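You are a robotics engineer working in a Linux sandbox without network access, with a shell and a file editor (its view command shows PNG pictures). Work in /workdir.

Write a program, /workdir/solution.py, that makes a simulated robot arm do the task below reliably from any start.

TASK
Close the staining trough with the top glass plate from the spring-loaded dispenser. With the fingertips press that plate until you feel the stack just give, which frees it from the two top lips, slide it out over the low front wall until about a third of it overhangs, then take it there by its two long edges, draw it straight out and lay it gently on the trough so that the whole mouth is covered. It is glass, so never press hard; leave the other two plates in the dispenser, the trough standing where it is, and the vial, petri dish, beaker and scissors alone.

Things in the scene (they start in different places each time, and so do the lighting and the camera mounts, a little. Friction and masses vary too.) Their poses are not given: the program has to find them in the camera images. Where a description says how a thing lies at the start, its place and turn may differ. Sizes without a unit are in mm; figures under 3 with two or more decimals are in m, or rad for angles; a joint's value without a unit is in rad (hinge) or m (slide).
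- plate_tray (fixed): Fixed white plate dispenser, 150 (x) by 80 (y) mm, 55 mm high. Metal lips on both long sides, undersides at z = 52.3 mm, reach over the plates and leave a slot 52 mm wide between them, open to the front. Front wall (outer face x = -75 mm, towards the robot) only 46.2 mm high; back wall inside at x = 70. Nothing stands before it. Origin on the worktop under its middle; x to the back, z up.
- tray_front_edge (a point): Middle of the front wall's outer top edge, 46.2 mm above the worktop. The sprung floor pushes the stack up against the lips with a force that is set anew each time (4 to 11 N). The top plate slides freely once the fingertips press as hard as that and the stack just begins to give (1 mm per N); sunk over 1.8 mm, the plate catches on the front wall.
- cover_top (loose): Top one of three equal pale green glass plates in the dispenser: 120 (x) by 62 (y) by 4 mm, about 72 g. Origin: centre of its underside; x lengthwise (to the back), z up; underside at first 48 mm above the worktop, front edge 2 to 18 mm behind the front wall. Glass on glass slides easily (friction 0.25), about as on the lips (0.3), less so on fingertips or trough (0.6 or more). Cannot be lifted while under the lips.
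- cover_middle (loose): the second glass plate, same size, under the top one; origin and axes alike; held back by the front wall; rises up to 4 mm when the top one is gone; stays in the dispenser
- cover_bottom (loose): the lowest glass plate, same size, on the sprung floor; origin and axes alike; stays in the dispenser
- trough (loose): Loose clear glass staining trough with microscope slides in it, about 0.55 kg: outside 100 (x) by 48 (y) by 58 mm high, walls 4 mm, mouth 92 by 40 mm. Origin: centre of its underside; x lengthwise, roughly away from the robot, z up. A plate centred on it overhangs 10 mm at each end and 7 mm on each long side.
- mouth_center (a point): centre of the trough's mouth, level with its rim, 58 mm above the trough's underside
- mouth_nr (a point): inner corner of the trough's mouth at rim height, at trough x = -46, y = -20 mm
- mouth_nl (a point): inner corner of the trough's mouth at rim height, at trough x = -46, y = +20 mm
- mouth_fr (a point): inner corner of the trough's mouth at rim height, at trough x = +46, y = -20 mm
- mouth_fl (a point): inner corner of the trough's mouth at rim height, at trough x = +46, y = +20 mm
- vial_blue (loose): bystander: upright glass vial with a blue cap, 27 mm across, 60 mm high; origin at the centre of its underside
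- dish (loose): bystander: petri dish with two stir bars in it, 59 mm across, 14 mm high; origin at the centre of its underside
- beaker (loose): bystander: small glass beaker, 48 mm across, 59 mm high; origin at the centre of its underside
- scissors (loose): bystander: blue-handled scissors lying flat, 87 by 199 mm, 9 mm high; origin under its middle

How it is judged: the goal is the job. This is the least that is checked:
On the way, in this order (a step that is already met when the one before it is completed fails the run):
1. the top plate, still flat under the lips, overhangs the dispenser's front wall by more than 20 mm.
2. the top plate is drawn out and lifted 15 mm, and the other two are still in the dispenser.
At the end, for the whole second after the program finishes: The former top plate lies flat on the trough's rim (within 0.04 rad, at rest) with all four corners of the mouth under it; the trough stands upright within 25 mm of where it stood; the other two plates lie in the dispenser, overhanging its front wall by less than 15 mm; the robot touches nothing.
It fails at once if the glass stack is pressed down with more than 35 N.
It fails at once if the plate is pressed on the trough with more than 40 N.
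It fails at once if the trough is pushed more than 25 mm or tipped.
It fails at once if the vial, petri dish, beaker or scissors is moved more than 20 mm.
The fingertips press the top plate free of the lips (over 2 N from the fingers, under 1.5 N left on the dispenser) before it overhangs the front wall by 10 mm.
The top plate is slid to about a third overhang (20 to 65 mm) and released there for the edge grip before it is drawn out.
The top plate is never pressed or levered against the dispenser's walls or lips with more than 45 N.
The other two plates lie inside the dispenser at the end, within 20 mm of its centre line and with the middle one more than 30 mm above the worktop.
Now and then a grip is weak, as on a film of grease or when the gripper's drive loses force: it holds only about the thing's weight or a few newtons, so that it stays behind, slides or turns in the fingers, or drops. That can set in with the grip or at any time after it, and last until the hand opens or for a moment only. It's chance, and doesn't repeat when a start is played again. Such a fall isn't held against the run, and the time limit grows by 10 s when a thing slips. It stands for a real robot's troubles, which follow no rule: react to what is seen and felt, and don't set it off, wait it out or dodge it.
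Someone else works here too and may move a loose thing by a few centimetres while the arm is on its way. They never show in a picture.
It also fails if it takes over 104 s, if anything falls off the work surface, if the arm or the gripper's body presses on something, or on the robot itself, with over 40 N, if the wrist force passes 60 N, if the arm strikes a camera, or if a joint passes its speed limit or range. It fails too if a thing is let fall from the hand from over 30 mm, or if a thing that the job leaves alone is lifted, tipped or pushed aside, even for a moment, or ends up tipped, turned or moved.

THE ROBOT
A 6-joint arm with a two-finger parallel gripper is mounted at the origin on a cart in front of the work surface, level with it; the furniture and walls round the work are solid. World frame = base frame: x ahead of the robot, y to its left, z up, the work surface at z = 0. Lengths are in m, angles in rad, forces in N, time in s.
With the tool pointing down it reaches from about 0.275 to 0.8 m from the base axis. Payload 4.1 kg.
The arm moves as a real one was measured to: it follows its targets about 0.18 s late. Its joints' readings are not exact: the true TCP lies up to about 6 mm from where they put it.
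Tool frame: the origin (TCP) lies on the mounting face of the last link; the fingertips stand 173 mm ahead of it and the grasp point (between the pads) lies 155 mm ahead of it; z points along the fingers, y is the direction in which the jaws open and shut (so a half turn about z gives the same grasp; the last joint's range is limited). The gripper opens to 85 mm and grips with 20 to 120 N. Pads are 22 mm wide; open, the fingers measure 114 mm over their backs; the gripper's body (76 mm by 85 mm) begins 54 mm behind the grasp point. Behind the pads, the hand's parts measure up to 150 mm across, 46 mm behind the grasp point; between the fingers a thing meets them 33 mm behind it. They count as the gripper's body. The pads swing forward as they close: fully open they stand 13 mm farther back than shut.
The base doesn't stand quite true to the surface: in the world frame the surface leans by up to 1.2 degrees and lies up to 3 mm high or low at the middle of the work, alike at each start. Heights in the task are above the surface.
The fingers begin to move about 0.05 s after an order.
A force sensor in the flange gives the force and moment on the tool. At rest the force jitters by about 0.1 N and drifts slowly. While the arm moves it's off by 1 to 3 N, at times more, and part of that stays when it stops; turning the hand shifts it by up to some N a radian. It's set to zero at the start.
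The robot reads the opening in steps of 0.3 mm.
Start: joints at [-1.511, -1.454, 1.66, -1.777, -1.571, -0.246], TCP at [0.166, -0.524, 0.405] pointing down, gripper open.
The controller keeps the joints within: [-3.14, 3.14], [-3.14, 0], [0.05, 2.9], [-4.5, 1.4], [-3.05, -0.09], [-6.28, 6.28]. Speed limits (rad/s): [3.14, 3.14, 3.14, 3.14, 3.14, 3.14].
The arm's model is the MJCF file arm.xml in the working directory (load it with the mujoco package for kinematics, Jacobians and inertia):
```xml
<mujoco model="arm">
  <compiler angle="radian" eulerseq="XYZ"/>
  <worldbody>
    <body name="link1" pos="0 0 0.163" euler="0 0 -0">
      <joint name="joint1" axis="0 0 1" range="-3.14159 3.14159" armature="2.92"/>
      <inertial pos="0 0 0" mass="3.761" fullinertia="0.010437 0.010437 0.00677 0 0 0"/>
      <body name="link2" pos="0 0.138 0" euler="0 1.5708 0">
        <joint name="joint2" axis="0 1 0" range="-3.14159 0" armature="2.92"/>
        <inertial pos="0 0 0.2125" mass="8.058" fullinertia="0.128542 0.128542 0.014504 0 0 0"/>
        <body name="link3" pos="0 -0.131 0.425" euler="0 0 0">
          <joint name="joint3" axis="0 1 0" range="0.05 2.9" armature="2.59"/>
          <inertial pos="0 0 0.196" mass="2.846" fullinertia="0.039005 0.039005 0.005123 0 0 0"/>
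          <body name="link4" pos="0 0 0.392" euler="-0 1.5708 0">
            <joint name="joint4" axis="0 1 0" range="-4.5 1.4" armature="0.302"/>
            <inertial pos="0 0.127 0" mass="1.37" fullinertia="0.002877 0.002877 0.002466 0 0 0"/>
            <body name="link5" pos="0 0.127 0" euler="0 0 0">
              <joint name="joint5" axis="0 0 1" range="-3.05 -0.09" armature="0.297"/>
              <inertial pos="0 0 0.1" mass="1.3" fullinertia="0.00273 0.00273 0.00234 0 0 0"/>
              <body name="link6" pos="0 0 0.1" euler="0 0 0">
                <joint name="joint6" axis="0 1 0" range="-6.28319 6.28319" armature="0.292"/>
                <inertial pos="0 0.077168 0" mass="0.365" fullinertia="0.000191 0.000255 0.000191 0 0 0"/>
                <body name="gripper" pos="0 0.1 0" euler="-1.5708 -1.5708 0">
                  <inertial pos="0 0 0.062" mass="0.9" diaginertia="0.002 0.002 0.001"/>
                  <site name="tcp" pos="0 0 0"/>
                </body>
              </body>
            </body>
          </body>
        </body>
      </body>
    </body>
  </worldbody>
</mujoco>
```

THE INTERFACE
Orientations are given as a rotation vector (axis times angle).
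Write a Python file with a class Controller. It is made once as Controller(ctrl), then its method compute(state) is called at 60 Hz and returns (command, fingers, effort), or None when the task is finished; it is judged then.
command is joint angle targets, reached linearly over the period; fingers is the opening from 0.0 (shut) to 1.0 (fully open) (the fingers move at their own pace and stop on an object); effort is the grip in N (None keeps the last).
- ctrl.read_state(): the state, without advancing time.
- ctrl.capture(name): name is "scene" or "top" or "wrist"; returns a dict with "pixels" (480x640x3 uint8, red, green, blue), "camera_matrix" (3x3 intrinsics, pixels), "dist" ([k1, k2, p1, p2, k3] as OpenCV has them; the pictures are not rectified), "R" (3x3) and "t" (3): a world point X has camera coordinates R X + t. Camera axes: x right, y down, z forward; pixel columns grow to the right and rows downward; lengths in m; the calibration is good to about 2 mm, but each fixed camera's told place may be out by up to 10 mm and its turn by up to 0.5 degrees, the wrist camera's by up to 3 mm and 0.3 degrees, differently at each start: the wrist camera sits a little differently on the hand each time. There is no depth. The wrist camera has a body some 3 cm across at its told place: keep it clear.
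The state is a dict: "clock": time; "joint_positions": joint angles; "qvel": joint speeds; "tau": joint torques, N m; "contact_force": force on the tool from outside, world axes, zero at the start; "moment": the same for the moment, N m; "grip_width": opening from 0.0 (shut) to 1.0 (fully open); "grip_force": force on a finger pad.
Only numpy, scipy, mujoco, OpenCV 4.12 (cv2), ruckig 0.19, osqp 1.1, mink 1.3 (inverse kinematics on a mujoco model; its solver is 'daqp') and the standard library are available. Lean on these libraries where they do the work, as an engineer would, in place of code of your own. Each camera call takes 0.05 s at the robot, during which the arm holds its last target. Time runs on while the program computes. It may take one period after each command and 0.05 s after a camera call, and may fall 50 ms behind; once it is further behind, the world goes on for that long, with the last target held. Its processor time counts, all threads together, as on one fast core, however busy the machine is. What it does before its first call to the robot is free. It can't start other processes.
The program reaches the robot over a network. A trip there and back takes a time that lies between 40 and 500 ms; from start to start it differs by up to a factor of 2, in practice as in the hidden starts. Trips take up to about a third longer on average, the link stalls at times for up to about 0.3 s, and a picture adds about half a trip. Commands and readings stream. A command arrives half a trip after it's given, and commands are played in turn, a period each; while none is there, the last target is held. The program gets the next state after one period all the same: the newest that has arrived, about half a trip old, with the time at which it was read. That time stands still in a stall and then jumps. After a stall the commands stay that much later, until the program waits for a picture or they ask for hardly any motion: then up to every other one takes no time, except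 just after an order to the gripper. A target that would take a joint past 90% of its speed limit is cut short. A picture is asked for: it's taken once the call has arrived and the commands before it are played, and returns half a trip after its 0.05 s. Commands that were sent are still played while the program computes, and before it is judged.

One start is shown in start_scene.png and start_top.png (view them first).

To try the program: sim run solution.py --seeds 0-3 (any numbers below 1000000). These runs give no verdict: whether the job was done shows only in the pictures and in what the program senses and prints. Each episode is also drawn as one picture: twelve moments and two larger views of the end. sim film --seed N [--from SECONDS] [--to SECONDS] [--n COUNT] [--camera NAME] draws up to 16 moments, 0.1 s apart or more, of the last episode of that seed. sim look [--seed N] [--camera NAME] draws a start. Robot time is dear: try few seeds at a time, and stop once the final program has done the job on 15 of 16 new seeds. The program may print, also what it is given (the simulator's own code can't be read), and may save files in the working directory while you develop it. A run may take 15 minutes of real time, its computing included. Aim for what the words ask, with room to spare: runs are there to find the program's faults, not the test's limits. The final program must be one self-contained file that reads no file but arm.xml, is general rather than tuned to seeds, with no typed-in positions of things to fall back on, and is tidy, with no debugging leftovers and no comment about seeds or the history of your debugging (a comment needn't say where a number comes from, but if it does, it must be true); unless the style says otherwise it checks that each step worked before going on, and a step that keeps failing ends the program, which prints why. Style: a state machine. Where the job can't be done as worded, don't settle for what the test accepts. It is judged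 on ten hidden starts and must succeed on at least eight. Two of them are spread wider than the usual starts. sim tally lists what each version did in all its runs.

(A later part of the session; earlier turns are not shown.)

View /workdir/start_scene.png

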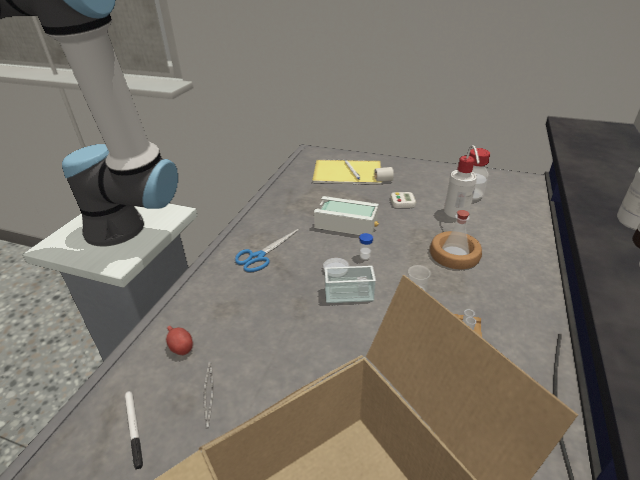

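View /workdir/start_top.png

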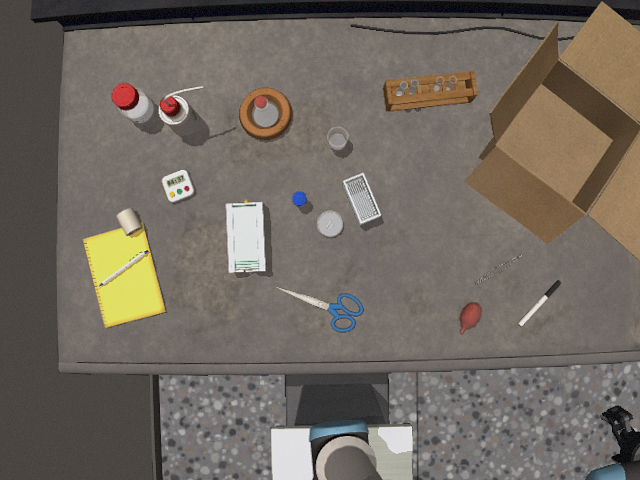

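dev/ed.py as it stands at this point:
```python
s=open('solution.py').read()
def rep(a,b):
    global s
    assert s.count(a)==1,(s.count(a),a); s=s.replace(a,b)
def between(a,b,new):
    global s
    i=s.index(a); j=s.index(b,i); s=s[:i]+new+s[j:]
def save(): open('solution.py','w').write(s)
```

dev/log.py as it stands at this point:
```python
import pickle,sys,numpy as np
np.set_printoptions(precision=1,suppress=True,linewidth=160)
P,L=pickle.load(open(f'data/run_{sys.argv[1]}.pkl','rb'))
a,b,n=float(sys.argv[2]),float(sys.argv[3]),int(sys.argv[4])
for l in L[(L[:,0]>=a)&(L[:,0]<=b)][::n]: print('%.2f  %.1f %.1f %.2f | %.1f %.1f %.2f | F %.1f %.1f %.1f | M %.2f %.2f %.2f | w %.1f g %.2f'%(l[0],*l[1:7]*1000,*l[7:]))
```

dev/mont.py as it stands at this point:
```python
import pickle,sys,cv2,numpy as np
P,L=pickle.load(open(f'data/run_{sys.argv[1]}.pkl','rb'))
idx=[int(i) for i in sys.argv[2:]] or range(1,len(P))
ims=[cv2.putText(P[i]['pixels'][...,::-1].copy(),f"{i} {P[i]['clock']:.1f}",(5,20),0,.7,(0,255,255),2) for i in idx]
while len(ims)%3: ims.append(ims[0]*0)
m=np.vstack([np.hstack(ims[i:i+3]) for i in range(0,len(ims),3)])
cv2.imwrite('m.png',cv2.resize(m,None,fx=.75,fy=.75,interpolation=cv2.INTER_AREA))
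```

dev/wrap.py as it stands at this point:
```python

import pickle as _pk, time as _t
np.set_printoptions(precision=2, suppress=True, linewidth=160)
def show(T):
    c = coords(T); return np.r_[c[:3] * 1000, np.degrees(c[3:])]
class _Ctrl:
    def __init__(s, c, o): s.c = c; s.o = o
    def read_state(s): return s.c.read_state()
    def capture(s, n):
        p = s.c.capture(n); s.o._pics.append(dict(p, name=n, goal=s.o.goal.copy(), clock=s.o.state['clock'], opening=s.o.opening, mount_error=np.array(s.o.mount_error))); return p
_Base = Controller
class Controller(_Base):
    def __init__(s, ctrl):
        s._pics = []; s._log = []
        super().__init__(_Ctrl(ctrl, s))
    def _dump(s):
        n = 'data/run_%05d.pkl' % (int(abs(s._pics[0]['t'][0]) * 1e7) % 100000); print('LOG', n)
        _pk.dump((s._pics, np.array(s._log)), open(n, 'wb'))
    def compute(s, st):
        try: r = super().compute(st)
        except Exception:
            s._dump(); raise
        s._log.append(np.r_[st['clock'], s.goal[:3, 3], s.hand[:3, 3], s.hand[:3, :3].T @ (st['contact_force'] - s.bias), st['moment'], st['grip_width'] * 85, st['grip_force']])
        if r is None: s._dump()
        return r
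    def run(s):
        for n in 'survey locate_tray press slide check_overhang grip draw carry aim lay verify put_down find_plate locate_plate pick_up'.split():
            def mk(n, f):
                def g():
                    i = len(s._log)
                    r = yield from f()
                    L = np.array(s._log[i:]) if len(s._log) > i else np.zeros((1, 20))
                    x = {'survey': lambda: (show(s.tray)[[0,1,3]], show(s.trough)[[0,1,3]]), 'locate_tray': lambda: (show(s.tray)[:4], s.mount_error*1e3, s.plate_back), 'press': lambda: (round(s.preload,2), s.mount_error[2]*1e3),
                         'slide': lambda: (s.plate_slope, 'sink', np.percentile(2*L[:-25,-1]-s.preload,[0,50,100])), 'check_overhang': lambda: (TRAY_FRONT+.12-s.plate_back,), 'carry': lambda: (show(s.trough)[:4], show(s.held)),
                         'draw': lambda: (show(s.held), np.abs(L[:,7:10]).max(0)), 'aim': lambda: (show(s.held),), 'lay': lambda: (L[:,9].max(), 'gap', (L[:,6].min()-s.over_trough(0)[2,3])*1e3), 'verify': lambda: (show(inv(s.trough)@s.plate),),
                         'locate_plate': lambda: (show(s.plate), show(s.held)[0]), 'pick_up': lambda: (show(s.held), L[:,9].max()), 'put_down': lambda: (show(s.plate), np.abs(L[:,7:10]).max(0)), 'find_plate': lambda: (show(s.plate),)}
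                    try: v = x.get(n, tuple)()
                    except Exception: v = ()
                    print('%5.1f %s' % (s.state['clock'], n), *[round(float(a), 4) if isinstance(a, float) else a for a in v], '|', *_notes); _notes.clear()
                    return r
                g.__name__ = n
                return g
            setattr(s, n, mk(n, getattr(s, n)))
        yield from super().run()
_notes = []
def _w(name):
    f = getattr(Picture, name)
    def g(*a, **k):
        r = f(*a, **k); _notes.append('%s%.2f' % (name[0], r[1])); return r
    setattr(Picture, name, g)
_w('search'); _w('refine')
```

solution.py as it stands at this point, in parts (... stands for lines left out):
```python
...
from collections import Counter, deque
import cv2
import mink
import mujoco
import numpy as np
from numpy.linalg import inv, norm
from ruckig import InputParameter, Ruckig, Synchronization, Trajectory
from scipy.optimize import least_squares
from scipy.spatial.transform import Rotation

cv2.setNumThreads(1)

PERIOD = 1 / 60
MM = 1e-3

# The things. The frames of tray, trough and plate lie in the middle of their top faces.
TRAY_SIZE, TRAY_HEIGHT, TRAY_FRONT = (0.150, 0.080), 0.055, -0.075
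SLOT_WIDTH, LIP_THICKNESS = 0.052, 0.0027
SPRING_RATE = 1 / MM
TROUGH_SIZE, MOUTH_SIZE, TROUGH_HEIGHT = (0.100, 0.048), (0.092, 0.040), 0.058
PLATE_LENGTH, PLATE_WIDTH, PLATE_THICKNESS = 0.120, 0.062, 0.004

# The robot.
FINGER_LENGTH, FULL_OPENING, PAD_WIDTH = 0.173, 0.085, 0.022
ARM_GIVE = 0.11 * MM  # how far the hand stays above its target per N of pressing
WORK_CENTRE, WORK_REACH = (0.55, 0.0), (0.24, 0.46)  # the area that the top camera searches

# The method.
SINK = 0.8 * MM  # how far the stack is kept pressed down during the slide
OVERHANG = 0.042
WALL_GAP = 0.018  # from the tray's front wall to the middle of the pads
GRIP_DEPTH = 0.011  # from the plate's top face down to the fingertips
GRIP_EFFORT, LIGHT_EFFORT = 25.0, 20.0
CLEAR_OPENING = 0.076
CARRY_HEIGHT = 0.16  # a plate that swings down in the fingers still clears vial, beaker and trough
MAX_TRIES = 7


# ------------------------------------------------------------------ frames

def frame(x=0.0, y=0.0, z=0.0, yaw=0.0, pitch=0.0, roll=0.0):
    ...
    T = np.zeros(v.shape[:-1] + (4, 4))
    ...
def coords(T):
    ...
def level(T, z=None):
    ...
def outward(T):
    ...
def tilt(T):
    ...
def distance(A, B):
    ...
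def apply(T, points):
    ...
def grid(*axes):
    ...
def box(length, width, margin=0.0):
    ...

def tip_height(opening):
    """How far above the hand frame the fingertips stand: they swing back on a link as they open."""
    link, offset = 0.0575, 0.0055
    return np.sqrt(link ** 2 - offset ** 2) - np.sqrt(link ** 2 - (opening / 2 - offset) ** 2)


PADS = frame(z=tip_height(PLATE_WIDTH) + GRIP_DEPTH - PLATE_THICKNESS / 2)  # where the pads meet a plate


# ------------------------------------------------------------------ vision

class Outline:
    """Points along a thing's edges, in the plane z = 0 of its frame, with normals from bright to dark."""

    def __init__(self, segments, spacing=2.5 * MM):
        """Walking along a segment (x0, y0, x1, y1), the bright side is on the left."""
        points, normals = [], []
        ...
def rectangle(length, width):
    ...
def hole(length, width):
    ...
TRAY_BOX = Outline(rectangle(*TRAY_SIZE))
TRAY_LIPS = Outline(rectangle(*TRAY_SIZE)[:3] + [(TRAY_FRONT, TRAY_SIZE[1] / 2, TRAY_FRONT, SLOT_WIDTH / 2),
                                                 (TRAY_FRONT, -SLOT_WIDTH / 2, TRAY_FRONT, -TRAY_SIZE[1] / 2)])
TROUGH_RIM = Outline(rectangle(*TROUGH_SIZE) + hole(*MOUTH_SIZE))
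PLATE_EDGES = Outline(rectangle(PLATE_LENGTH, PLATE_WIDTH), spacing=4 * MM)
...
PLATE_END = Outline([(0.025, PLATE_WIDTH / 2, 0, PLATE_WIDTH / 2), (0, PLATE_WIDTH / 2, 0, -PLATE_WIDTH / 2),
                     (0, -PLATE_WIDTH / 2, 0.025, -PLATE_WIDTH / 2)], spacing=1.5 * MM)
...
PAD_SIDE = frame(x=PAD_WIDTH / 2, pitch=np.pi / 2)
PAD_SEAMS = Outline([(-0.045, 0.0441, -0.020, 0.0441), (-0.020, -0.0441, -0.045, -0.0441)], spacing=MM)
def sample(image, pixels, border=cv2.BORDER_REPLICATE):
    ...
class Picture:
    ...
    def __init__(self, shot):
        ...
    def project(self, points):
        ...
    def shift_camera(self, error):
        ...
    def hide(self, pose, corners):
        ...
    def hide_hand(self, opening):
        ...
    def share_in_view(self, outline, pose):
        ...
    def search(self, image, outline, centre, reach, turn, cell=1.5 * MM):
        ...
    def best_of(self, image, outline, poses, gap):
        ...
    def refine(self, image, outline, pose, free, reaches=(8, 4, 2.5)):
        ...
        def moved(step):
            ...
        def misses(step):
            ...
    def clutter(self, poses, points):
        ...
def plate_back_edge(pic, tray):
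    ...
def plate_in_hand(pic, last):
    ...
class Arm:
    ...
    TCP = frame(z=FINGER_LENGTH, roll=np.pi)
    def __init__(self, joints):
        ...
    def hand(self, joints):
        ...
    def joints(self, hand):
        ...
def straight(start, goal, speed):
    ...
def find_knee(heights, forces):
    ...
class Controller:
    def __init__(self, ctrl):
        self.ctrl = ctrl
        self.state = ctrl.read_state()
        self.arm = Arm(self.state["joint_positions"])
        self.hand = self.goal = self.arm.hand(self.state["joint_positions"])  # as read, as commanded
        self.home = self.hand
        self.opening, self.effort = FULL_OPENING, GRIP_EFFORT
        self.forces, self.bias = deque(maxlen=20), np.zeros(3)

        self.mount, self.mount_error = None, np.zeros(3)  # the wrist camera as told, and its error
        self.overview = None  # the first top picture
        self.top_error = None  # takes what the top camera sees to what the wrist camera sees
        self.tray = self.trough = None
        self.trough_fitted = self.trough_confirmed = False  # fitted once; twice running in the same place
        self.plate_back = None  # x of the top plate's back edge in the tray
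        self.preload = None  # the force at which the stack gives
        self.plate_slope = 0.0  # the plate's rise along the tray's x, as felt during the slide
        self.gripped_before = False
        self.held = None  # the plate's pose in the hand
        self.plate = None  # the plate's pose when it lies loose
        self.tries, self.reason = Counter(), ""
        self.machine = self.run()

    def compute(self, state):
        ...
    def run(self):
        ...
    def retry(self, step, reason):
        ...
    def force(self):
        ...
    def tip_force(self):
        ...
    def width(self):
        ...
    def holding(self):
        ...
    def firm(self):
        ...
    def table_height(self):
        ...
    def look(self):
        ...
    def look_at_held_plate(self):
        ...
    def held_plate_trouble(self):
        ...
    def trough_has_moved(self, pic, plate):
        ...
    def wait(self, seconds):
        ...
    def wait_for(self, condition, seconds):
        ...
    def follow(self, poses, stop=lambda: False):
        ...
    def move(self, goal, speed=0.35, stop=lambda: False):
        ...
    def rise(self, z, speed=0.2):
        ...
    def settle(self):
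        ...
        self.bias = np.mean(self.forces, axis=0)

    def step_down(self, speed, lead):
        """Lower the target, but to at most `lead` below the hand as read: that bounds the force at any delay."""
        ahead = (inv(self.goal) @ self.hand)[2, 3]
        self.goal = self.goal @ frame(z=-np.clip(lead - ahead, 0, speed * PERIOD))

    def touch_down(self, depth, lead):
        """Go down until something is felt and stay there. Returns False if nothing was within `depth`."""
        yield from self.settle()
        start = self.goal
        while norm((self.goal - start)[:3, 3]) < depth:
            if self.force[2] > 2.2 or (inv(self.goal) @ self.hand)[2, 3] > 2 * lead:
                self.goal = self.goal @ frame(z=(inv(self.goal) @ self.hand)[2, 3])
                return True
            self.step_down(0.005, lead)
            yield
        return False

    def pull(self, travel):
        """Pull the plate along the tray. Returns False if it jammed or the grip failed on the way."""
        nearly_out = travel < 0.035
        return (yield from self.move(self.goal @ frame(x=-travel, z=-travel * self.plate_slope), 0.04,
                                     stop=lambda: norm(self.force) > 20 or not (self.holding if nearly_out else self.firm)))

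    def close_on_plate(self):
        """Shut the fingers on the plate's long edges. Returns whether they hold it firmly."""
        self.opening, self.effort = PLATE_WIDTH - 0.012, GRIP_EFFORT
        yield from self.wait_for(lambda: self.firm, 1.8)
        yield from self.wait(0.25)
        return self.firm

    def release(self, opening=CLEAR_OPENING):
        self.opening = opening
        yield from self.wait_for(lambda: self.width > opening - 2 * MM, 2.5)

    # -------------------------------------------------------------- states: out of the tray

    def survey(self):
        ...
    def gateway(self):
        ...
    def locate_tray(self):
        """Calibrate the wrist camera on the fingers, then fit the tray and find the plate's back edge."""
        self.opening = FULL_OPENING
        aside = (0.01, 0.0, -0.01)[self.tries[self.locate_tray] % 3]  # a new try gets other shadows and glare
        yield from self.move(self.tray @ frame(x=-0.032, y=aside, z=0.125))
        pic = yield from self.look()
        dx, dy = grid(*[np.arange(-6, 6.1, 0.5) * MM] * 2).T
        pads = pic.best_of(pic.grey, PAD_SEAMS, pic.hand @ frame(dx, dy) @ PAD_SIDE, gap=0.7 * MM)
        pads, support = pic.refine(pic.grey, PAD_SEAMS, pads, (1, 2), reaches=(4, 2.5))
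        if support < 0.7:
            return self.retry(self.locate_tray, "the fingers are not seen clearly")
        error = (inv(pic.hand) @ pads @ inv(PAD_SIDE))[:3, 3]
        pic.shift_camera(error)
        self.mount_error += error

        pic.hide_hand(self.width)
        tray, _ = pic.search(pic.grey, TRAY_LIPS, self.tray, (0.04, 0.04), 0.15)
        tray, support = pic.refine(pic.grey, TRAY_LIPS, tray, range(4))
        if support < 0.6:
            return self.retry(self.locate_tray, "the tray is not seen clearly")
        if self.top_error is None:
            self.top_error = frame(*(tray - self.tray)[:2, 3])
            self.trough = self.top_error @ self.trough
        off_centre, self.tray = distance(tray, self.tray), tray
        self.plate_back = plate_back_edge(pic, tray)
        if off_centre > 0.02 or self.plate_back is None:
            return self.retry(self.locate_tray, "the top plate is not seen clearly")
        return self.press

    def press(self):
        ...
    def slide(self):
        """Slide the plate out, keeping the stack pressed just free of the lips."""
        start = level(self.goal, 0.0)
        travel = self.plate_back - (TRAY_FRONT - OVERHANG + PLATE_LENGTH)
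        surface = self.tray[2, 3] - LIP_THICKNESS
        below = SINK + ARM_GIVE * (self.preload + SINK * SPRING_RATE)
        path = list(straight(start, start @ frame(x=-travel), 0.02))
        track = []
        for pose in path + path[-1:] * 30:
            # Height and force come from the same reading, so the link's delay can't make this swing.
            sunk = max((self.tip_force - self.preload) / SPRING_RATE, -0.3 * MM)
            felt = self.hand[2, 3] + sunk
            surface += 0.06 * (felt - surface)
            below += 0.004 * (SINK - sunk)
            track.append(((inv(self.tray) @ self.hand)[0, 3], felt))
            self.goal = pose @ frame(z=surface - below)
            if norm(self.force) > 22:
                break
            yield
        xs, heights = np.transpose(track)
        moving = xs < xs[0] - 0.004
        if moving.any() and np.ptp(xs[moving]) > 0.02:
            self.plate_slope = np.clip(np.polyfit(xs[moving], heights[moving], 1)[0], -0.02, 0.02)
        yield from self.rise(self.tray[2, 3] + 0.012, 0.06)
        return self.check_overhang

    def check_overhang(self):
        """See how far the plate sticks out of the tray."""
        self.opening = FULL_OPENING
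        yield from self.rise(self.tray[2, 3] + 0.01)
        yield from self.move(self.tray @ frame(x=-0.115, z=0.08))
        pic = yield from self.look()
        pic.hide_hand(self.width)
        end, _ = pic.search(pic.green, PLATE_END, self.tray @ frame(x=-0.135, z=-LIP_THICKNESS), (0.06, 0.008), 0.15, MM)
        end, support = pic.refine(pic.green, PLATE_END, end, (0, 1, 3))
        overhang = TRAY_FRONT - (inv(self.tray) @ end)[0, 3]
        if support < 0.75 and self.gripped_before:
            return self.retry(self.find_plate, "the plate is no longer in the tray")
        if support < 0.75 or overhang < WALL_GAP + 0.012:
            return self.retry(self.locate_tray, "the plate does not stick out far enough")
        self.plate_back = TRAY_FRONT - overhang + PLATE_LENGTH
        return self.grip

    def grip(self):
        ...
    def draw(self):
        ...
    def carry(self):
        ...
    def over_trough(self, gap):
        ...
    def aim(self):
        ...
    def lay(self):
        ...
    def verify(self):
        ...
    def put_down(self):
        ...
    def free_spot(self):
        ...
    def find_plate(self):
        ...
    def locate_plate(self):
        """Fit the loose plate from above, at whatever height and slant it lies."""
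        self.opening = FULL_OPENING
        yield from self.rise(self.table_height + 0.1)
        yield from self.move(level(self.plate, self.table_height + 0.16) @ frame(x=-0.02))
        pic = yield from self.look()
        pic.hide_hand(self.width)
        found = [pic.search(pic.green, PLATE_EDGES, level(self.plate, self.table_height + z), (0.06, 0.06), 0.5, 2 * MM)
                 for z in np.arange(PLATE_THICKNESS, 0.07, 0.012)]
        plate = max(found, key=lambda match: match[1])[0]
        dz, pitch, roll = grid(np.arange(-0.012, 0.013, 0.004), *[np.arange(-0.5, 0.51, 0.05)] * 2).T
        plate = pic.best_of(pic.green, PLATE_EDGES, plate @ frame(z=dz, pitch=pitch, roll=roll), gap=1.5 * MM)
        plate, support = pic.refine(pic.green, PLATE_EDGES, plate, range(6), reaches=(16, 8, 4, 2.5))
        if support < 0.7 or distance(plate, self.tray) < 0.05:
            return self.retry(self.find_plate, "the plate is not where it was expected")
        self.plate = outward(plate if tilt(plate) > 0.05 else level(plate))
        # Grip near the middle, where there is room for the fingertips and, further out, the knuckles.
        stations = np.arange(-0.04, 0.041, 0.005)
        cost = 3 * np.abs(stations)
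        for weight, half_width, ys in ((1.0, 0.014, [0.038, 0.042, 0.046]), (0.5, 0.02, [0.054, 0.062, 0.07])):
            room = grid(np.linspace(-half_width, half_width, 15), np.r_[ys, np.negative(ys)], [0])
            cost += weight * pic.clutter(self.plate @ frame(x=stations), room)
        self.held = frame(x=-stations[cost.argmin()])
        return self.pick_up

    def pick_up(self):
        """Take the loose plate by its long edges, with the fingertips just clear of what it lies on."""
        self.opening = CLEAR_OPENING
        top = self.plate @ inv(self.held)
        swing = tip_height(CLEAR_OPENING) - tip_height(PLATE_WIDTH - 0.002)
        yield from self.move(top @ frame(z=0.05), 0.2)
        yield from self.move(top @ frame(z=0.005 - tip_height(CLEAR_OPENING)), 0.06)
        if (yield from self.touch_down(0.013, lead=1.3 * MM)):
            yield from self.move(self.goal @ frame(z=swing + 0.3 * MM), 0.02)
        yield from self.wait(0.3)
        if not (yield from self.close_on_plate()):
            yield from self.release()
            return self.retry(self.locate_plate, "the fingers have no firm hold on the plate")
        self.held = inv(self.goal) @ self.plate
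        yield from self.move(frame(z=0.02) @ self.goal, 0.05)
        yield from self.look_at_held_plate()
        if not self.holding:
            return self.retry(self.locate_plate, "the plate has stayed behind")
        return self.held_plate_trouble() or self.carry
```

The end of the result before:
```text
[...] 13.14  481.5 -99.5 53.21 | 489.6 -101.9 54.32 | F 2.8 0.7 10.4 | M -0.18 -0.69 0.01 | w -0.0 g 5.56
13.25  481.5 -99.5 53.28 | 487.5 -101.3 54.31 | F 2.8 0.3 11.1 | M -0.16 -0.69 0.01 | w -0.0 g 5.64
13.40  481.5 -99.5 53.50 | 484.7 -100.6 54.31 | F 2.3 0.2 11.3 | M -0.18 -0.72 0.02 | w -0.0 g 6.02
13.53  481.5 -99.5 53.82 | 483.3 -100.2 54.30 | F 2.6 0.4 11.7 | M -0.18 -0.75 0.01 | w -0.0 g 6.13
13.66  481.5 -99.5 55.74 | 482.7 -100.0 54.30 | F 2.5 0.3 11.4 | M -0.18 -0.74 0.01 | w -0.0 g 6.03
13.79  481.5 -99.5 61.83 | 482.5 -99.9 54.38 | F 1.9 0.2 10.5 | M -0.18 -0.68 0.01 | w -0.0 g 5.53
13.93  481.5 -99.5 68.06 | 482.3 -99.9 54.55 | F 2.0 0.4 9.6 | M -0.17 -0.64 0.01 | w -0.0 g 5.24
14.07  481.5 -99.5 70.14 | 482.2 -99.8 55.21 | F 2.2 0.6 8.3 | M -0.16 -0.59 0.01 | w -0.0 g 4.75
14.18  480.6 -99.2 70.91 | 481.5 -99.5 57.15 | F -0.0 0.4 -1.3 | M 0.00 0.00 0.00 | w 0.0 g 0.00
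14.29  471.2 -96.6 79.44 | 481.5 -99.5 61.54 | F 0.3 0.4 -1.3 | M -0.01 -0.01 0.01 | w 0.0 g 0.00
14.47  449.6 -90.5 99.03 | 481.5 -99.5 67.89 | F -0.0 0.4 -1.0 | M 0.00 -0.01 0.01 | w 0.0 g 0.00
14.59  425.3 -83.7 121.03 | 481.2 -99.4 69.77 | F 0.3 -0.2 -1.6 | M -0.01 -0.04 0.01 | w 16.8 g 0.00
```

```bash
cd /workdir; python - <<'E'
import sys; sys.path.insert(0,'dev')
from ed import *
rep("SINK = 0.8 * MM","SINK = 0.6 * MM")
rep("sunk = max((self.tip_force - self.preload) / SPRING_RATE, -0.3 * MM)","sunk = np.clip((self.tip_force - self.preload) / SPRING_RATE, -0.3 * MM, 2 * SINK)")
rep("self.plate_slope = np.clip(np.polyfit(xs[moving], heights[moving], 1)[0], -0.02, 0.02)","self.plate_slope = np.clip(siegelslopes(heights[moving], xs[moving]).slope, -0.02, 0.02)")
rep("from scipy.spatial.transform import Rotation\n","from scipy.spatial.transform import Rotation\nfrom scipy.stats import siegelslopes\n")
save()
E
cat > dev/inj.py <<'E'
_B2 = Controller
class Controller(_B2):
    _n = 0; _done = False
    def compute(s, st):
        r = super().compute(st)
        if r is None: return r
        if s.tries[getattr(s, STATE)] >= 1:
            s._n += 1
            if T0 <= s._n / 60 < T0 + DUR and OPEN: r = (r[0], OPEN / 85, r[2])
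            if SHIFT and s._n == 1: pass
        return r
E
mk(){ cat solution.py dev/wrap.py > $1; echo "$2" >> $1; cat dev/inj.py >> $1; }
mk i1.py "STATE,T0,DUR,OPEN,SHIFT='carry',0.9,0.5,61.7,0"
mk i2.py "STATE,T0,DUR,OPEN,SHIFT='carry',1.5,0.3,68,0"
sim run i1.py --seeds 15; sim run i2.py --seeds 17
```

```text
seed 15: ran (70.48 s, 1.84 s of it while the program computed)
  peaks (forces smoothed over 0.04 s; joint_speed as a share of its limit): {'wrist_N': 40.92, 'joint_speed': 0.4}
  printed:
      2.5 survey [607.  117.  -14.9] [620.   -30.    15.65] | s0.94 s0.89
      4.9 locate_tray [610.88 109.67  55.58 -15.94] [0.59 3.12 0.  ] 0.056 | r1.00 s0.95 r1.00
     10.4 press 5.74 0.3515 |
     14.3 slide 0.0095 sink [0.39 0.48 0.74] |
     15.8 check_overhang 0.0417 | s0.99 r1.00
     19.0 grip |
     22.2 draw [37.34 -0.41 18.34 -0.51  0.01  0.  ] [3.9  1.02 1.99] | r1.00
    24.8 s: the plate has left the fingers; next: find_plate
     24.8 carry |
     30.5 find_plate [502.88 241.67  20.    75.79   0.     0.  ] | s0.94
     33.9 locate_plate [503.12 244.26   5.85  73.3    0.     0.  ] 15.0 | s0.97 s0.96 s0.79 s0.67 s0.51 s0.44 r1.00
    44.3 s: the fingers have no firm hold on the plate; next: locate_plate
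     44.3 pick_up [15.  0.  0.  0.  0.  0.] 43.8268 |
     46.8 locate_plate [503.07 244.22   5.89  73.3    0.     0.  ] 10.0 | s0.98 s0.97 s0.81 s0.73 s0.59 s0.43 r1.00
     57.0 pick_up [ 9.61  0.03 10.78  0.04  1.17  0.  ] 42.8249 | r1.00
     60.4 carry [621.8  -38.03  63.78  15.21] [ 9.61 -0.02 10.64  0.05  1.08  0.  ] | r1.00 s0.76 s0.89 s0.93 r0.96
     62.2 aim [ 9.64  0.01 10.75  0.06  1.1   0.  ] | r1.00 s0.12 r0.00
     67.4 lay 6.2997 gap -0.9334 |
     69.0 verify [-0.19  0.61  3.87  0.05  0.01 -0.77] | s0.98 r1.00 s0.15 r0.18
    Done: the plate covers the trough.
    LOG data/run_29373.pkl
seed 15 drawn, picture: /workdir/pics/film_20_15.png
1 run
seed 17: stopped at 104.01 s: out of time (104.01 s, 3.33 s of it while the program computed)
  peaks (forces smoothed over 0.04 s; joint_speed as a share of its limit): {'wrist_N': 8.11, 'joint_speed': 0.31}
  printed:
      2.7 survey [565.   141.    -3.72] [624.   -74.     7.83] | s0.94 s0.87
      5.6 locate_tray [576.78 132.8   55.59  -4.94] [1.68 0.86 0.  ] 0.062 | r1.00 s0.96 r1.00
     12.9 press 6.11 0.8846 |
     17.2 slide 0.006 sink [0.41 0.53 0.95] |
     19.1 check_overhang 0.0417 | s0.99 r1.00
     22.5 grip |
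     26.2 draw [36.56 -0.89 17.87 -1.05 -0.13 -0.  ] [4.18 1.02 2.14] | r1.00
    29.3 s: the plate has left the fingers; next: find_plate
     29.3 carry |
     35.4 find_plate [501.78  39.8   20.   -33.16   0.     0.  ] | s0.95
     37.9 locate_plate [503.29  38.74  14.45 -34.43  -7.    -0.6 ] 0.0 | s0.96 s0.96 s0.79 s0.77 s0.68 s0.52 r1.00
    48.2 s: the fingers have no firm hold on the plate; next: locate_plate
     48.2 pick_up [0. 0. 0. 0. 0. 0.] 7.4931 |
     50.9 locate_plate [503.28  38.68  14.32 -34.44  -6.89  -0.35] 0.0 | s0.97 s0.97 s0.80 s0.78 s0.72 s0.49 r1.00
    61.2 s: the fingers have no firm hold on the plate; next: locate_plate
     61.2 pick_up [0. 0. 0. 0. 0. 0.] 7.5546 |
     63.9 locate_plate [503.33  38.7   14.42 -34.42  -6.95  -0.82] 0.0 | s0.97 s0.97 s0.80 s0.78 s0.72 s0.48 r1.00
    73.9 s: the fingers have no firm hold on the plate; next: locate_plate
     73.9 pick_up [0. 0. 0. 0. 0. 0.] 7.7294 |
     76.6 locate_plate [503.24  38.76  14.33 -34.44  -6.9   -1.05] 0.0 | s0.97 s0.97 s0.80 s0.78 s0.72 s0.48 r1.00
    86.3 s: the fingers have no firm hold on the plate; next: locate_plate
     86.3 pick_up [0. 0. 0. 0. 0. 0.] 7.7516 |
     89.0 locate_plate [503.29  38.68  14.35 -34.45  -6.92  -0.35] 0.0 | s0.97 s0.97 s0.80 s0.78 s0.72 s0.49 r1.00
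    99.2 s: the fingers have no firm hold on the plate; next: locate_plate
     99.2 pick_up [0. 0. 0. 0. 0. 0.] 7.8333 |
    101.9 locate_plate [503.28  38.75  14.44 -34.43  -7.01  -1.14] 0.0 | s0.97 s0.97 s0.80 s0.78 s0.72 s0.48 r1.00
seed 17 drawn, picture: /workdir/pics/film_21_17.png
1 run
```

```bash
cd /workdir; python dev/log.py 29373 34.5 45 14; echo;python dev/log.py 29373 23 24.8 8; python dev/mont.py 29373 5 6 7 8 9 10; sim film --seed 17 --from 38 --to 49 --n 8 --camera wrist
```

View /workdir/m.png

```text
34.50  498.3 225.1 121.22 | 498.0 222.3 160.15 | F -4.2 0.1 -0.0 | M 0.13 -0.08 0.14 | w 76.3 g 0.00
34.61  498.7 228.4 75.71 | 498.1 222.4 158.64 | F -4.1 -0.0 0.6 | M 0.12 -0.08 0.14 | w 76.1 g 0.00
34.97  498.8 229.9 56.08 | 498.4 224.7 127.08 | F -3.3 -0.0 1.1 | M 0.11 -0.08 0.13 | w 76.1 g 0.00
35.17  498.8 229.9 53.38 | 498.9 227.0 96.50 | F -3.9 -0.3 -0.6 | M 0.11 -0.08 0.13 | w 76.1 g 0.00
35.42  498.8 229.9 40.79 | 498.7 229.4 62.68 | F -2.9 -0.7 -1.2 | M 0.10 -0.07 0.11 | w 76.1 g 0.00
35.67  498.8 229.9 26.79 | 498.8 229.9 54.61 | F -4.1 -0.7 0.1 | M 0.12 -0.07 0.12 | w 76.1 g 0.00
35.90  498.8 229.9 12.79 | 498.9 229.9 43.90 | F -3.3 0.0 -0.2 | M 0.13 -0.08 0.13 | w 76.1 g 0.00
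36.13  498.8 229.9 1.98 | 498.9 229.9 30.17 | F -3.0 0.1 -0.1 | M 0.12 -0.07 0.12 | w 76.1 g 0.00
36.37  498.8 229.9 1.04 | 498.9 229.9 16.25 | F -4.2 -0.2 0.6 | M 0.12 -0.08 0.13 | w 76.1 g 0.00
36.58  498.8 229.9 1.04 | 498.8 229.9 5.08 | F -3.7 -0.6 -0.9 | M 0.12 -0.07 0.13 | w 76.1 g 0.00
36.83  498.8 229.9 1.04 | 498.8 229.9 1.34 | F -3.5 0.4 -0.2 | M 0.12 -0.08 0.13 | w 76.1 g 0.00
37.07  498.8 229.9 1.04 | 498.8 229.9 1.07 | F -3.6 -0.0 0.1 | M 0.12 -0.07 0.13 | w 76.1 g 0.00
37.29  498.8 229.9 0.13 | 498.8 229.9 1.05 | F 0.2 -0.0 -0.0 | M 0.12 -0.08 0.13 | w 76.1 g 0.00
37.52  498.8 229.9 -0.34 | 498.8 229.9 0.96 | F 0.1 0.3 -0.1 | M 0.12 -0.08 0.13 | w 76.1 g 0.00
37.75  498.8 229.9 -1.19 | 498.8 229.9 0.11 | F 0.1 -0.3 0.4 | M 0.13 -0.08 0.12 | w 76.1 g 0.00
38.00  498.8 229.9 -1.79 | 498.8 229.9 -0.49 | F -0.1 -0.6 0.2 | M 0.13 -0.07 0.12 | w 76.1 g 0.00
38.23  498.8 229.9 -2.54 | 498.8 229.9 -1.24 | F -0.3 -0.6 0.1 | M 0.13 -0.07 0.13 | w 76.1 g 0.00
38.47  498.8 229.9 -3.15 | 498.8 229.9 -1.85 | F 0.0 -0.5 -0.1 | M 0.13 -0.07 0.11 | w 76.1 g 0.00
38.68  498.8 229.9 -3.81 | 498.8 229.9 -2.51 | F -0.0 0.1 0.4 | M 0.13 -0.07 0.12 | w 76.1 g 0.00
38.93  498.8 229.9 -4.49 | 498.8 229.9 -3.19 | F -0.2 -0.5 0.1 | M 0.11 -0.07 0.12 | w 76.1 g 0.00
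39.17  498.8 229.9 -5.18 | 498.8 229.9 -3.88 | F 0.1 -0.1 0.3 | M 0.11 -0.08 0.11 | w 76.1 g 0.00
39.39  498.8 229.9 -5.85 | 498.8 229.9 -4.55 | F -0.2 -0.4 -0.2 | M 0.11 -0.07 0.13 | w 76.1 g 0.00
39.63  498.8 229.9 -6.55 | 498.8 229.9 -5.25 | F 0.3 -0.3 0.2 | M 0.12 -0.07 0.11 | w 76.1 g 0.00
39.84  498.8 229.9 -7.14 | 498.8 229.9 -5.84 | F 0.1 -0.1 -0.1 | M 0.12 -0.07 0.12 | w 76.1 g 0.00
40.09  498.8 229.9 -7.86 | 498.8 229.9 -6.56 | F -0.1 -0.4 0.2 | M 0.12 -0.07 0.12 | w 76.1 g 0.00
40.33  498.8 229.9 -8.54 | 498.8 229.9 -7.24 | F -0.0 -0.9 -0.3 | M 0.12 -0.07 0.12 | w 76.1 g 0.00
40.57  498.8 229.9 -9.23 | 498.8 229.9 -7.93 | F 0.0 -0.5 -0.2 | M 0.13 -0.07 0.12 | w 76.1 g 0.00
40.80  498.8 229.9 -9.91 | 498.8 229.9 -8.61 | F -0.3 -0.2 -0.4 | M 0.12 -0.07 0.13 | w 76.1 g 0.00
41.03  498.8 229.9 -10.57 | 498.8 229.9 -9.27 | F -0.1 -0.8 -0.4 | M 0.12 -0.07 0.11 | w 76.1 g 0.00
41.27  498.8 229.9 -11.15 | 498.8 229.9 -9.93 | F 0.2 -0.5 -0.0 | M 0.13 -0.07 0.12 | w 76.1 g 0.00
41.50  498.8 229.9 -11.84 | 498.8 229.9 -10.54 | F 0.1 -0.5 -0.0 | M 0.11 -0.07 0.12 | w 76.1 g 0.00
41.73  498.8 229.9 -11.97 | 498.9 229.9 -11.09 | F -1.5 2.7 6.7 | M -0.19 0.56 0.04 | w 76.1 g 3.24
41.97  498.8 229.9 -11.97 | 499.0 229.9 -11.26 | F -4.4 7.3 14.9 | M -0.67 1.57 -0.08 | w 76.1 g 7.38
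42.20  498.8 229.9 -11.97 | 499.2 229.8 -11.17 | F -7.3 -1.7 28.2 | M -2.12 -0.80 -0.17 | w 74.7 g 14.14
42.42  498.8 229.9 -11.97 | 500.7 229.8 -9.53 | F -8.3 4.4 39.0 | M -1.73 1.94 0.20 | w 69.3 g 19.64
42.63  498.8 229.9 -11.97 | 500.7 229.8 -9.53 | F -8.3 4.5 39.2 | M -1.72 1.93 0.19 | w 69.3 g 19.61
42.88  498.8 229.9 -11.97 | 500.7 229.8 -9.53 | F -8.5 4.2 39.3 | M -1.72 1.93 0.19 | w 69.3 g 19.61
43.13  498.8 229.9 -11.97 | 500.7 229.8 -9.53 | F -8.2 4.6 39.0 | M -1.73 1.93 0.20 | w 69.3 g 19.61
43.36  498.8 229.9 -11.97 | 500.7 229.8 -9.53 | F -8.4 4.5 38.9 | M -1.72 1.93 0.19 | w 69.3 g 19.61
43.58  498.8 229.9 -11.97 | 500.7 229.8 -9.53 | F -8.1 4.1 38.9 | M -1.72 1.92 0.19 | w 69.3 g 19.61
43.83  498.8 229.9 -11.97 | 500.7 229.8 -9.53 | F -8.4 4.5 39.3 | M -1.72 1.93 0.18 | w 69.3 g 19.61
44.06  498.8 229.9 -11.97 | 500.7 229.8 -9.53 | F -8.3 4.4 39.0 | M -1.72 1.92 0.19 | w 69.3 g 19.61
44.30  498.8 229.9 -11.94 | 499.2 230.1 -11.13 | F 1.0 4.8 9.5 | M 0.47 0.63 0.14 | w 75.8 g 5.29
44.53  498.8 229.9 2.81 | 499.1 230.1 -11.26 | F -1.3 5.8 12.8 | M 0.03 1.08 0.06 | w 76.1 g 6.67
44.76  498.8 229.9 47.03 | 498.8 229.9 -11.25 | F 0.2 -0.5 -0.9 | M 0.11 -0.07 0.11 | w 85.0 g 0.00
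44.98  498.8 229.9 89.43 | 498.7 229.9 4.90 | F -0.3 -0.8 -2.1 | M 0.10 -0.07 0.12 | w 85.0 g 0.00

23.00  434.6 160.0 140.18 | 434.7 160.0 62.56 | F -0.1 0.7 -1.5 | M 0.01 -0.04 0.02 | w 60.6 g 28.36
23.12  434.6 160.0 145.13 | 435.0 160.0 83.84 | F -0.5 -0.1 -1.1 | M 0.02 -0.05 0.01 | w 60.6 g 28.36
23.27  435.0 159.7 145.23 | 435.2 160.1 112.36 | F 0.3 -0.1 -2.0 | M 0.00 -0.05 0.02 | w 60.6 g 28.36
23.40  440.5 155.0 145.23 | 435.2 160.1 132.15 | F 0.2 0.3 -1.1 | M 0.01 -0.04 0.02 | w 60.6 g 28.36
23.49  456.2 141.7 145.23 | 435.0 160.0 139.68 | F 0.5 0.6 -0.5 | M 0.02 -0.07 0.02 | w 61.7 g 0.84
23.65  481.9 119.8 145.23 | 435.1 159.7 144.20 | F -0.5 0.1 -0.4 | M 0.04 -0.02 0.02 | w 61.7 g 0.00
23.80  512.3 93.9 145.23 | 439.5 155.9 145.03 | F -1.5 0.2 0.0 | M 0.07 0.01 0.03 | w 61.7 g 0.00
23.92  539.3 71.0 145.23 | 450.1 147.2 145.28 | F -1.6 0.9 -0.8 | M 0.09 0.01 0.04 | w 61.7 g 0.00
24.06  551.3 60.8 145.23 | 472.6 128.4 145.48 | F -1.0 0.4 -1.6 | M 0.06 -0.01 0.04 | w 50.0 g 0.00
24.18  551.3 60.8 145.23 | 498.5 106.7 145.60 | F -0.1 -2.2 -0.6 | M 0.02 -0.08 0.04 | w 50.0 g 0.00
24.33  551.3 60.8 145.23 | 528.5 81.0 145.52 | F -0.8 -1.1 -0.4 | M -0.01 -0.16 0.06 | w 50.0 g 0.00
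picture: /workdir/pics/part_1_17.png
```

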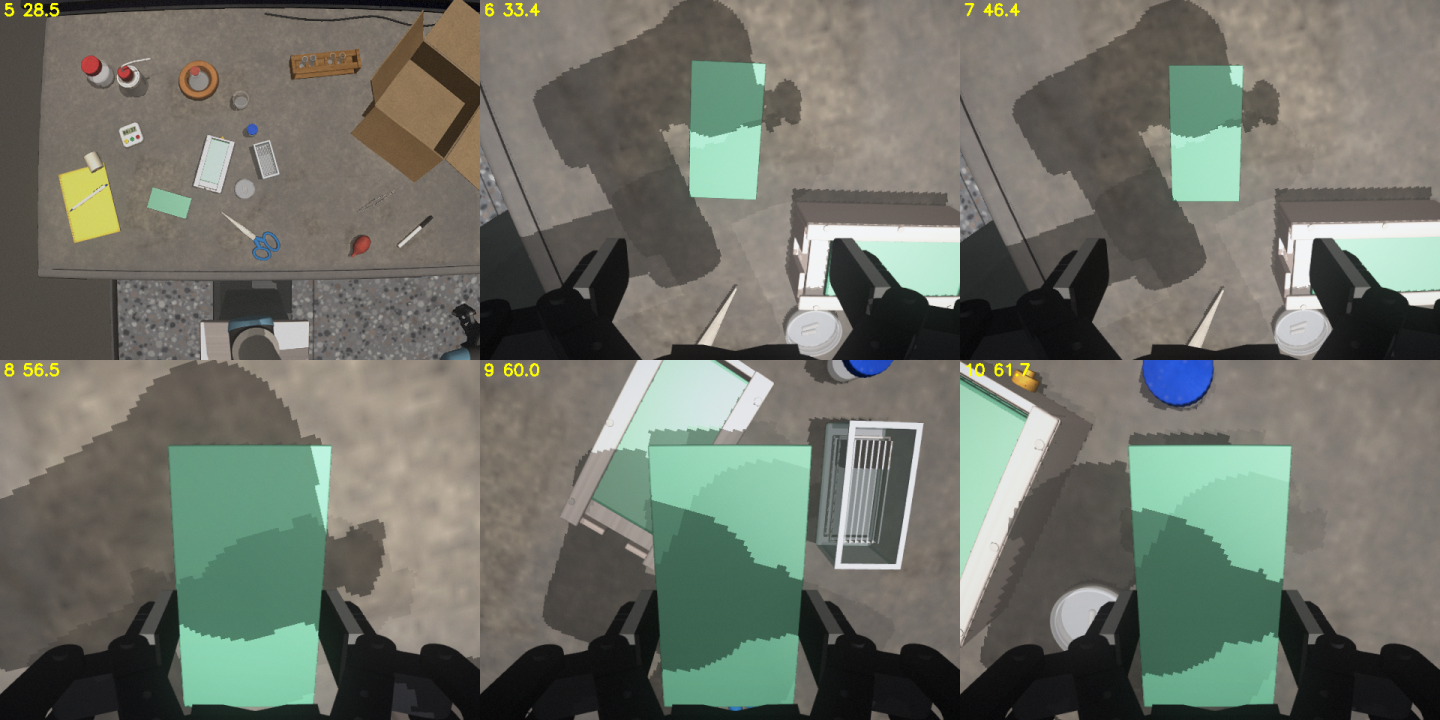

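View /workdir/pics/part_1_17.png

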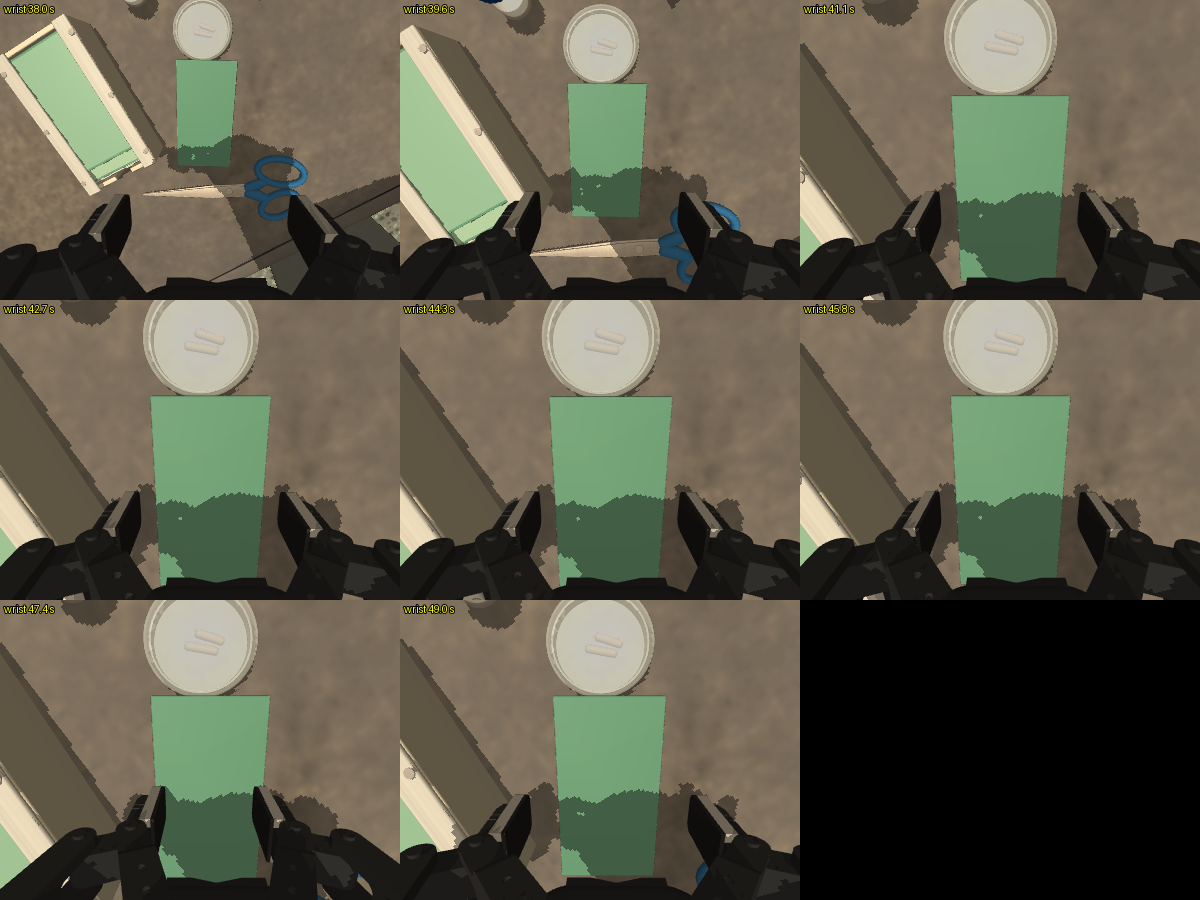

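```bash
cd /workdir; python - <<'E'
import sys; sys.path.insert(0,'dev')
from ed import *
between('''    def touch_down''','''    def pull''','''    def touch_down(self, depth, lead):
        """Go down until something is felt and stay there. Returns False if nothing was within `depth`."""
        yield from self.settle()
        start = self.goal
        for _ in range(round(20 / PERIOD)):
            if self.force[2] > 2.2:
                self.goal = self.goal @ frame(z=(inv(self.goal) @ self.hand)[2, 3])
                return True
            if (inv(start) @ self.hand)[2, 3] < -depth:
                break
            self.step_down(0.005, lead)
            yield
        return False

''')
between('''        # Grip near the middle''','''        yield from self.move(frame(z=0.02) @ self.goal, 0.05)''','''        # Grip near the middle, where there is room for the fingers.
        stations = np.arange(-0.045, 0.046, 0.005)
        spots = self.plate @ frame(x=stations)
        beside = grid(np.linspace(-0.014, 0.014, 15), [-0.05, -0.044, -0.038, 0.038, 0.044, 0.05], [0])
        cost = 3 * np.abs(stations) + pic.clutter(spots, beside) + 30 * self.headroom_needed(spots)
        for blocked in self.blocked:
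            cost += np.clip(1 - norm((spots - blocked)[:, :2, 3], axis=1) / 0.04, 0, 1)
        self.spot = spots[cost.argmin()]
        return self.pick_up

    def headroom_needed(self, spots):
        """How far above each spot on the plate the hand would meet the tray or the trough."""
        points = apply(spots @ frame(z=-PLATE_THICKNESS), FINGER_BACKS)
        needed = np.zeros(len(spots))
        for pose, size in ((self.tray, TRAY_SIZE), (self.trough, TROUGH_SIZE)):
            local = apply(inv(pose), points)
            over = (np.abs(local[..., :2]) < np.divide(size, 2) + 0.003).all(axis=-1)
            needed = np.maximum(needed, (-local[..., 2] * over).max(axis=1))
        return needed

    def pick_up(self):
        """Take the loose plate by its long edges, with the fingertips just clear of what it lies on."""
        self.opening = PICK_OPENING
        tips_level = self.spot @ frame(z=-tip_height(PICK_OPENING))
        start = 0.003 + self.headroom_needed(self.spot[None])[0]
        yield from self.move(tips_level @ frame(z=0.065), 0.2)
        yield from self.move(tips_level @ frame(z=start), 0.06)
        yield from self.touch_down(start + 0.01, lead=1.3 * MM)
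        if (inv(tips_level) @ self.goal)[2, 3] > 0:
            self.blocked.append(self.spot)
            return self.retry(self.locate_plate, "something is in the fingers' way")
        swing = tip_height(PICK_OPENING) - tip_height(PLATE_WIDTH - 0.002)
        yield from self.move(self.goal @ frame(z=swing + 0.2 * MM), 0.02)
        yield from self.wait(0.3)
        if not (yield from self.close_on_plate()):
            self.blocked.append(self.spot)
            yield from self.release(PICK_OPENING)
            return self.retry(self.locate_plate, "the fingers have no firm hold on the plate")
        self.held = inv(self.goal) @ self.plate
''')
rep("CLEAR_OPENING = 0.076\n","RELEASE_OPENING, PICK_OPENING = 0.076, 0.071\n")
rep("opening=CLEAR_OPENING","opening=RELEASE_OPENING")
rep('''  # where the pads meet a plate
''','''  # where the pads meet a plate
# Points on the backs of the fingers and knuckles, as opened to pick a plate up, from the fingertips.
FINGER_BACKS = np.array([(x, side * y, z) for y, z in ((0.044, 0), (0.051, 0.012), (0.06, 0.035), (0.072, 0.05))
                         for side in (-1, 1) for x in (-0.018, 0, 0.018)])
''')
rep('''        self.plate = None  # the plate's pose when it lies loose
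''','''        self.plate = None  # the plate's pose when it lies loose
        self.spot, self.blocked = None, []  # where on the loose plate to grip; where that has failed
''')
rep('''        self.opening = FULL_OPENING
        yield from self.rise(self.table_height + 0.1)
''','''        yield from self.rise(self.table_height + 0.1)
        self.opening = FULL_OPENING
''')
save()
E
sed -i "s/(show(s.plate), show(s.held)\[0\])/(show(s.plate), show(inv(s.plate)@s.spot)[0], s.headroom_needed(s.spot[None]))/" dev/wrap.py
cat > dev/mk.sh <<'E'
cat solution.py dev/wrap.py > $1; echo "$2" >> $1; cat dev/inj.py >> $1
E
sh dev/mk.sh i1.py "STATE,T0,DUR,OPEN,SHIFT='carry',1.2,0.6,61.62,0"
sh dev/mk.sh i2.py "STATE,T0,DUR,OPEN,SHIFT='carry',1.5,0.3,68,0"
sim run i1.py --seeds 15; sim run i2.py --seeds 17
```

```text
seed 15: ran (69.03 s, 1.81 s of it while the program computed)
  peaks (forces smoothed over 0.04 s; joint_speed as a share of its limit): {'wrist_N': 31.05, 'joint_speed': 0.4}
  printed:
      2.3 survey [607.  117.  -14.9] [620.   -30.    15.65] | s0.94 s0.89
      4.8 locate_tray [610.89 109.66  55.57 -15.94] [ 0.59  3.12 -0.  ] 0.056 | r1.00 s0.95 r1.00
     10.2 press 5.75 0.3469 |
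     14.1 slide 0.0104 sink [0.4  0.49 0.78] |
     15.6 check_overhang 0.0417 | s0.99 r1.00
     18.7 grip |
    20.2 s: the plate has stayed behind; next: check_overhang
     20.2 draw [21.32 -1.23 -2.11 -0.09  0.06 -0.04] [0.65 0.64 1.5 ] | r0.30 r0.58
     22.3 check_overhang 0.0417 | s0.99 r1.00
     25.4 grip |
     28.6 draw [37.34 -0.39 18.43 -0.46  0.02 -0.  ] [4.23 0.97 2.18] | r1.00
    31.5 s: the plate has slipped in the fingers; next: put_down
     31.5 carry [623.89 -37.34  58.    15.65] [-11.55  -0.01 -34.29 177.48  82.43 177.51] | r0.21 r0.82
     43.2 put_down [423.18 145.28  -0.93  15.65   0.     0.  ] [ 5.83  4.66 29.24] |
     45.6 locate_plate [398.93 139.24   7.73  15.88   0.     0.  ] 10.0 [0.] | s0.80 s0.95 s0.88 s0.82 s0.61 s0.45 r1.00
     55.7 pick_up [-9.26 -0.09 10.05  0.14  0.32  0.  ] 29.7727 | r1.00
     58.6 carry [621.81 -38.02  63.8   15.22] [-9.34 -0.1   9.86  0.09  0.4  -0.  ] | r1.00 s0.75 s0.91 s0.93 r0.96
     60.3 aim [-9.27 -0.07  9.97  0.14  0.32  0.  ] | r1.00 s0.07 r0.00
     65.8 lay 6.7531 gap -1.3156 |
     67.4 verify [-0.49  0.6   3.74  0.02  0.16 -1.26] | s0.98 r1.00 s0.14 r0.19
    Done: the plate covers the trough.
    LOG data/run_29373.pkl
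seed 15 drawn, picture: /workdir/pics/film_22_15.png
1 run
seed 17: ran (66.92 s, 1.46 s of it while the program computed)
  peaks (forces smoothed over 0.04 s; joint_speed as a share of its limit): {'wrist_N': 7.31, 'joint_speed': 0.32}
  printed:
      2.5 survey [565.   141.    -3.72] [624.   -74.     7.83] | s0.94 s0.87
      5.3 locate_tray [576.68 132.63  55.53  -4.95] [1.76 1.04 0.  ] 0.062 | r1.00 s0.96 r0.99
     12.6 press 6.11 0.8231 |
     16.9 slide 0.007 sink [0.4  0.55 0.92] |
     18.8 check_overhang 0.0417 | s0.99 r1.00
     22.2 grip |
     25.8 draw [36.67 -0.82 18.02 -0.92 -0.13 -0.  ] [4.13 1.05 2.19] | r1.00
    29.0 s: the plate has left the fingers; next: find_plate
     29.0 carry |
     35.0 find_plate [504.68  42.63  20.   -28.42   0.     0.  ] | s0.96
     37.5 locate_plate [506.55  41.74  14.44 -29.22  -7.01  -0.59] 30.0 [-0.] | s0.96 s0.96 s0.80 s0.79 s0.71 s0.51 r1.00
     50.8 pick_up [-29.77  -0.2   11.78  -0.03  -0.13   0.  ] 5.3646 | r1.00
     54.2 carry [635.19 -84.45  64.38   8.92] [-29.74  -0.15  11.56  -0.06  -0.44   0.  ] | r1.00 s0.69 s0.90 s0.94 r0.89
     56.2 aim [-29.71  -0.13  11.61  -0.07  -0.42   0.  ] | r1.00 s0.07 r0.57
     63.3 lay 5.8868 gap -1.6949 |
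     65.2 verify [-0.37  0.05  3.03  0.03 -0.18 -0.56] | s0.99 r1.00 s0.11 r0.20
    Done: the plate covers the trough.
    LOG data/run_93917.pkl
seed 17 drawn, picture: /workdir/pics/film_23_17.png
1 run
```

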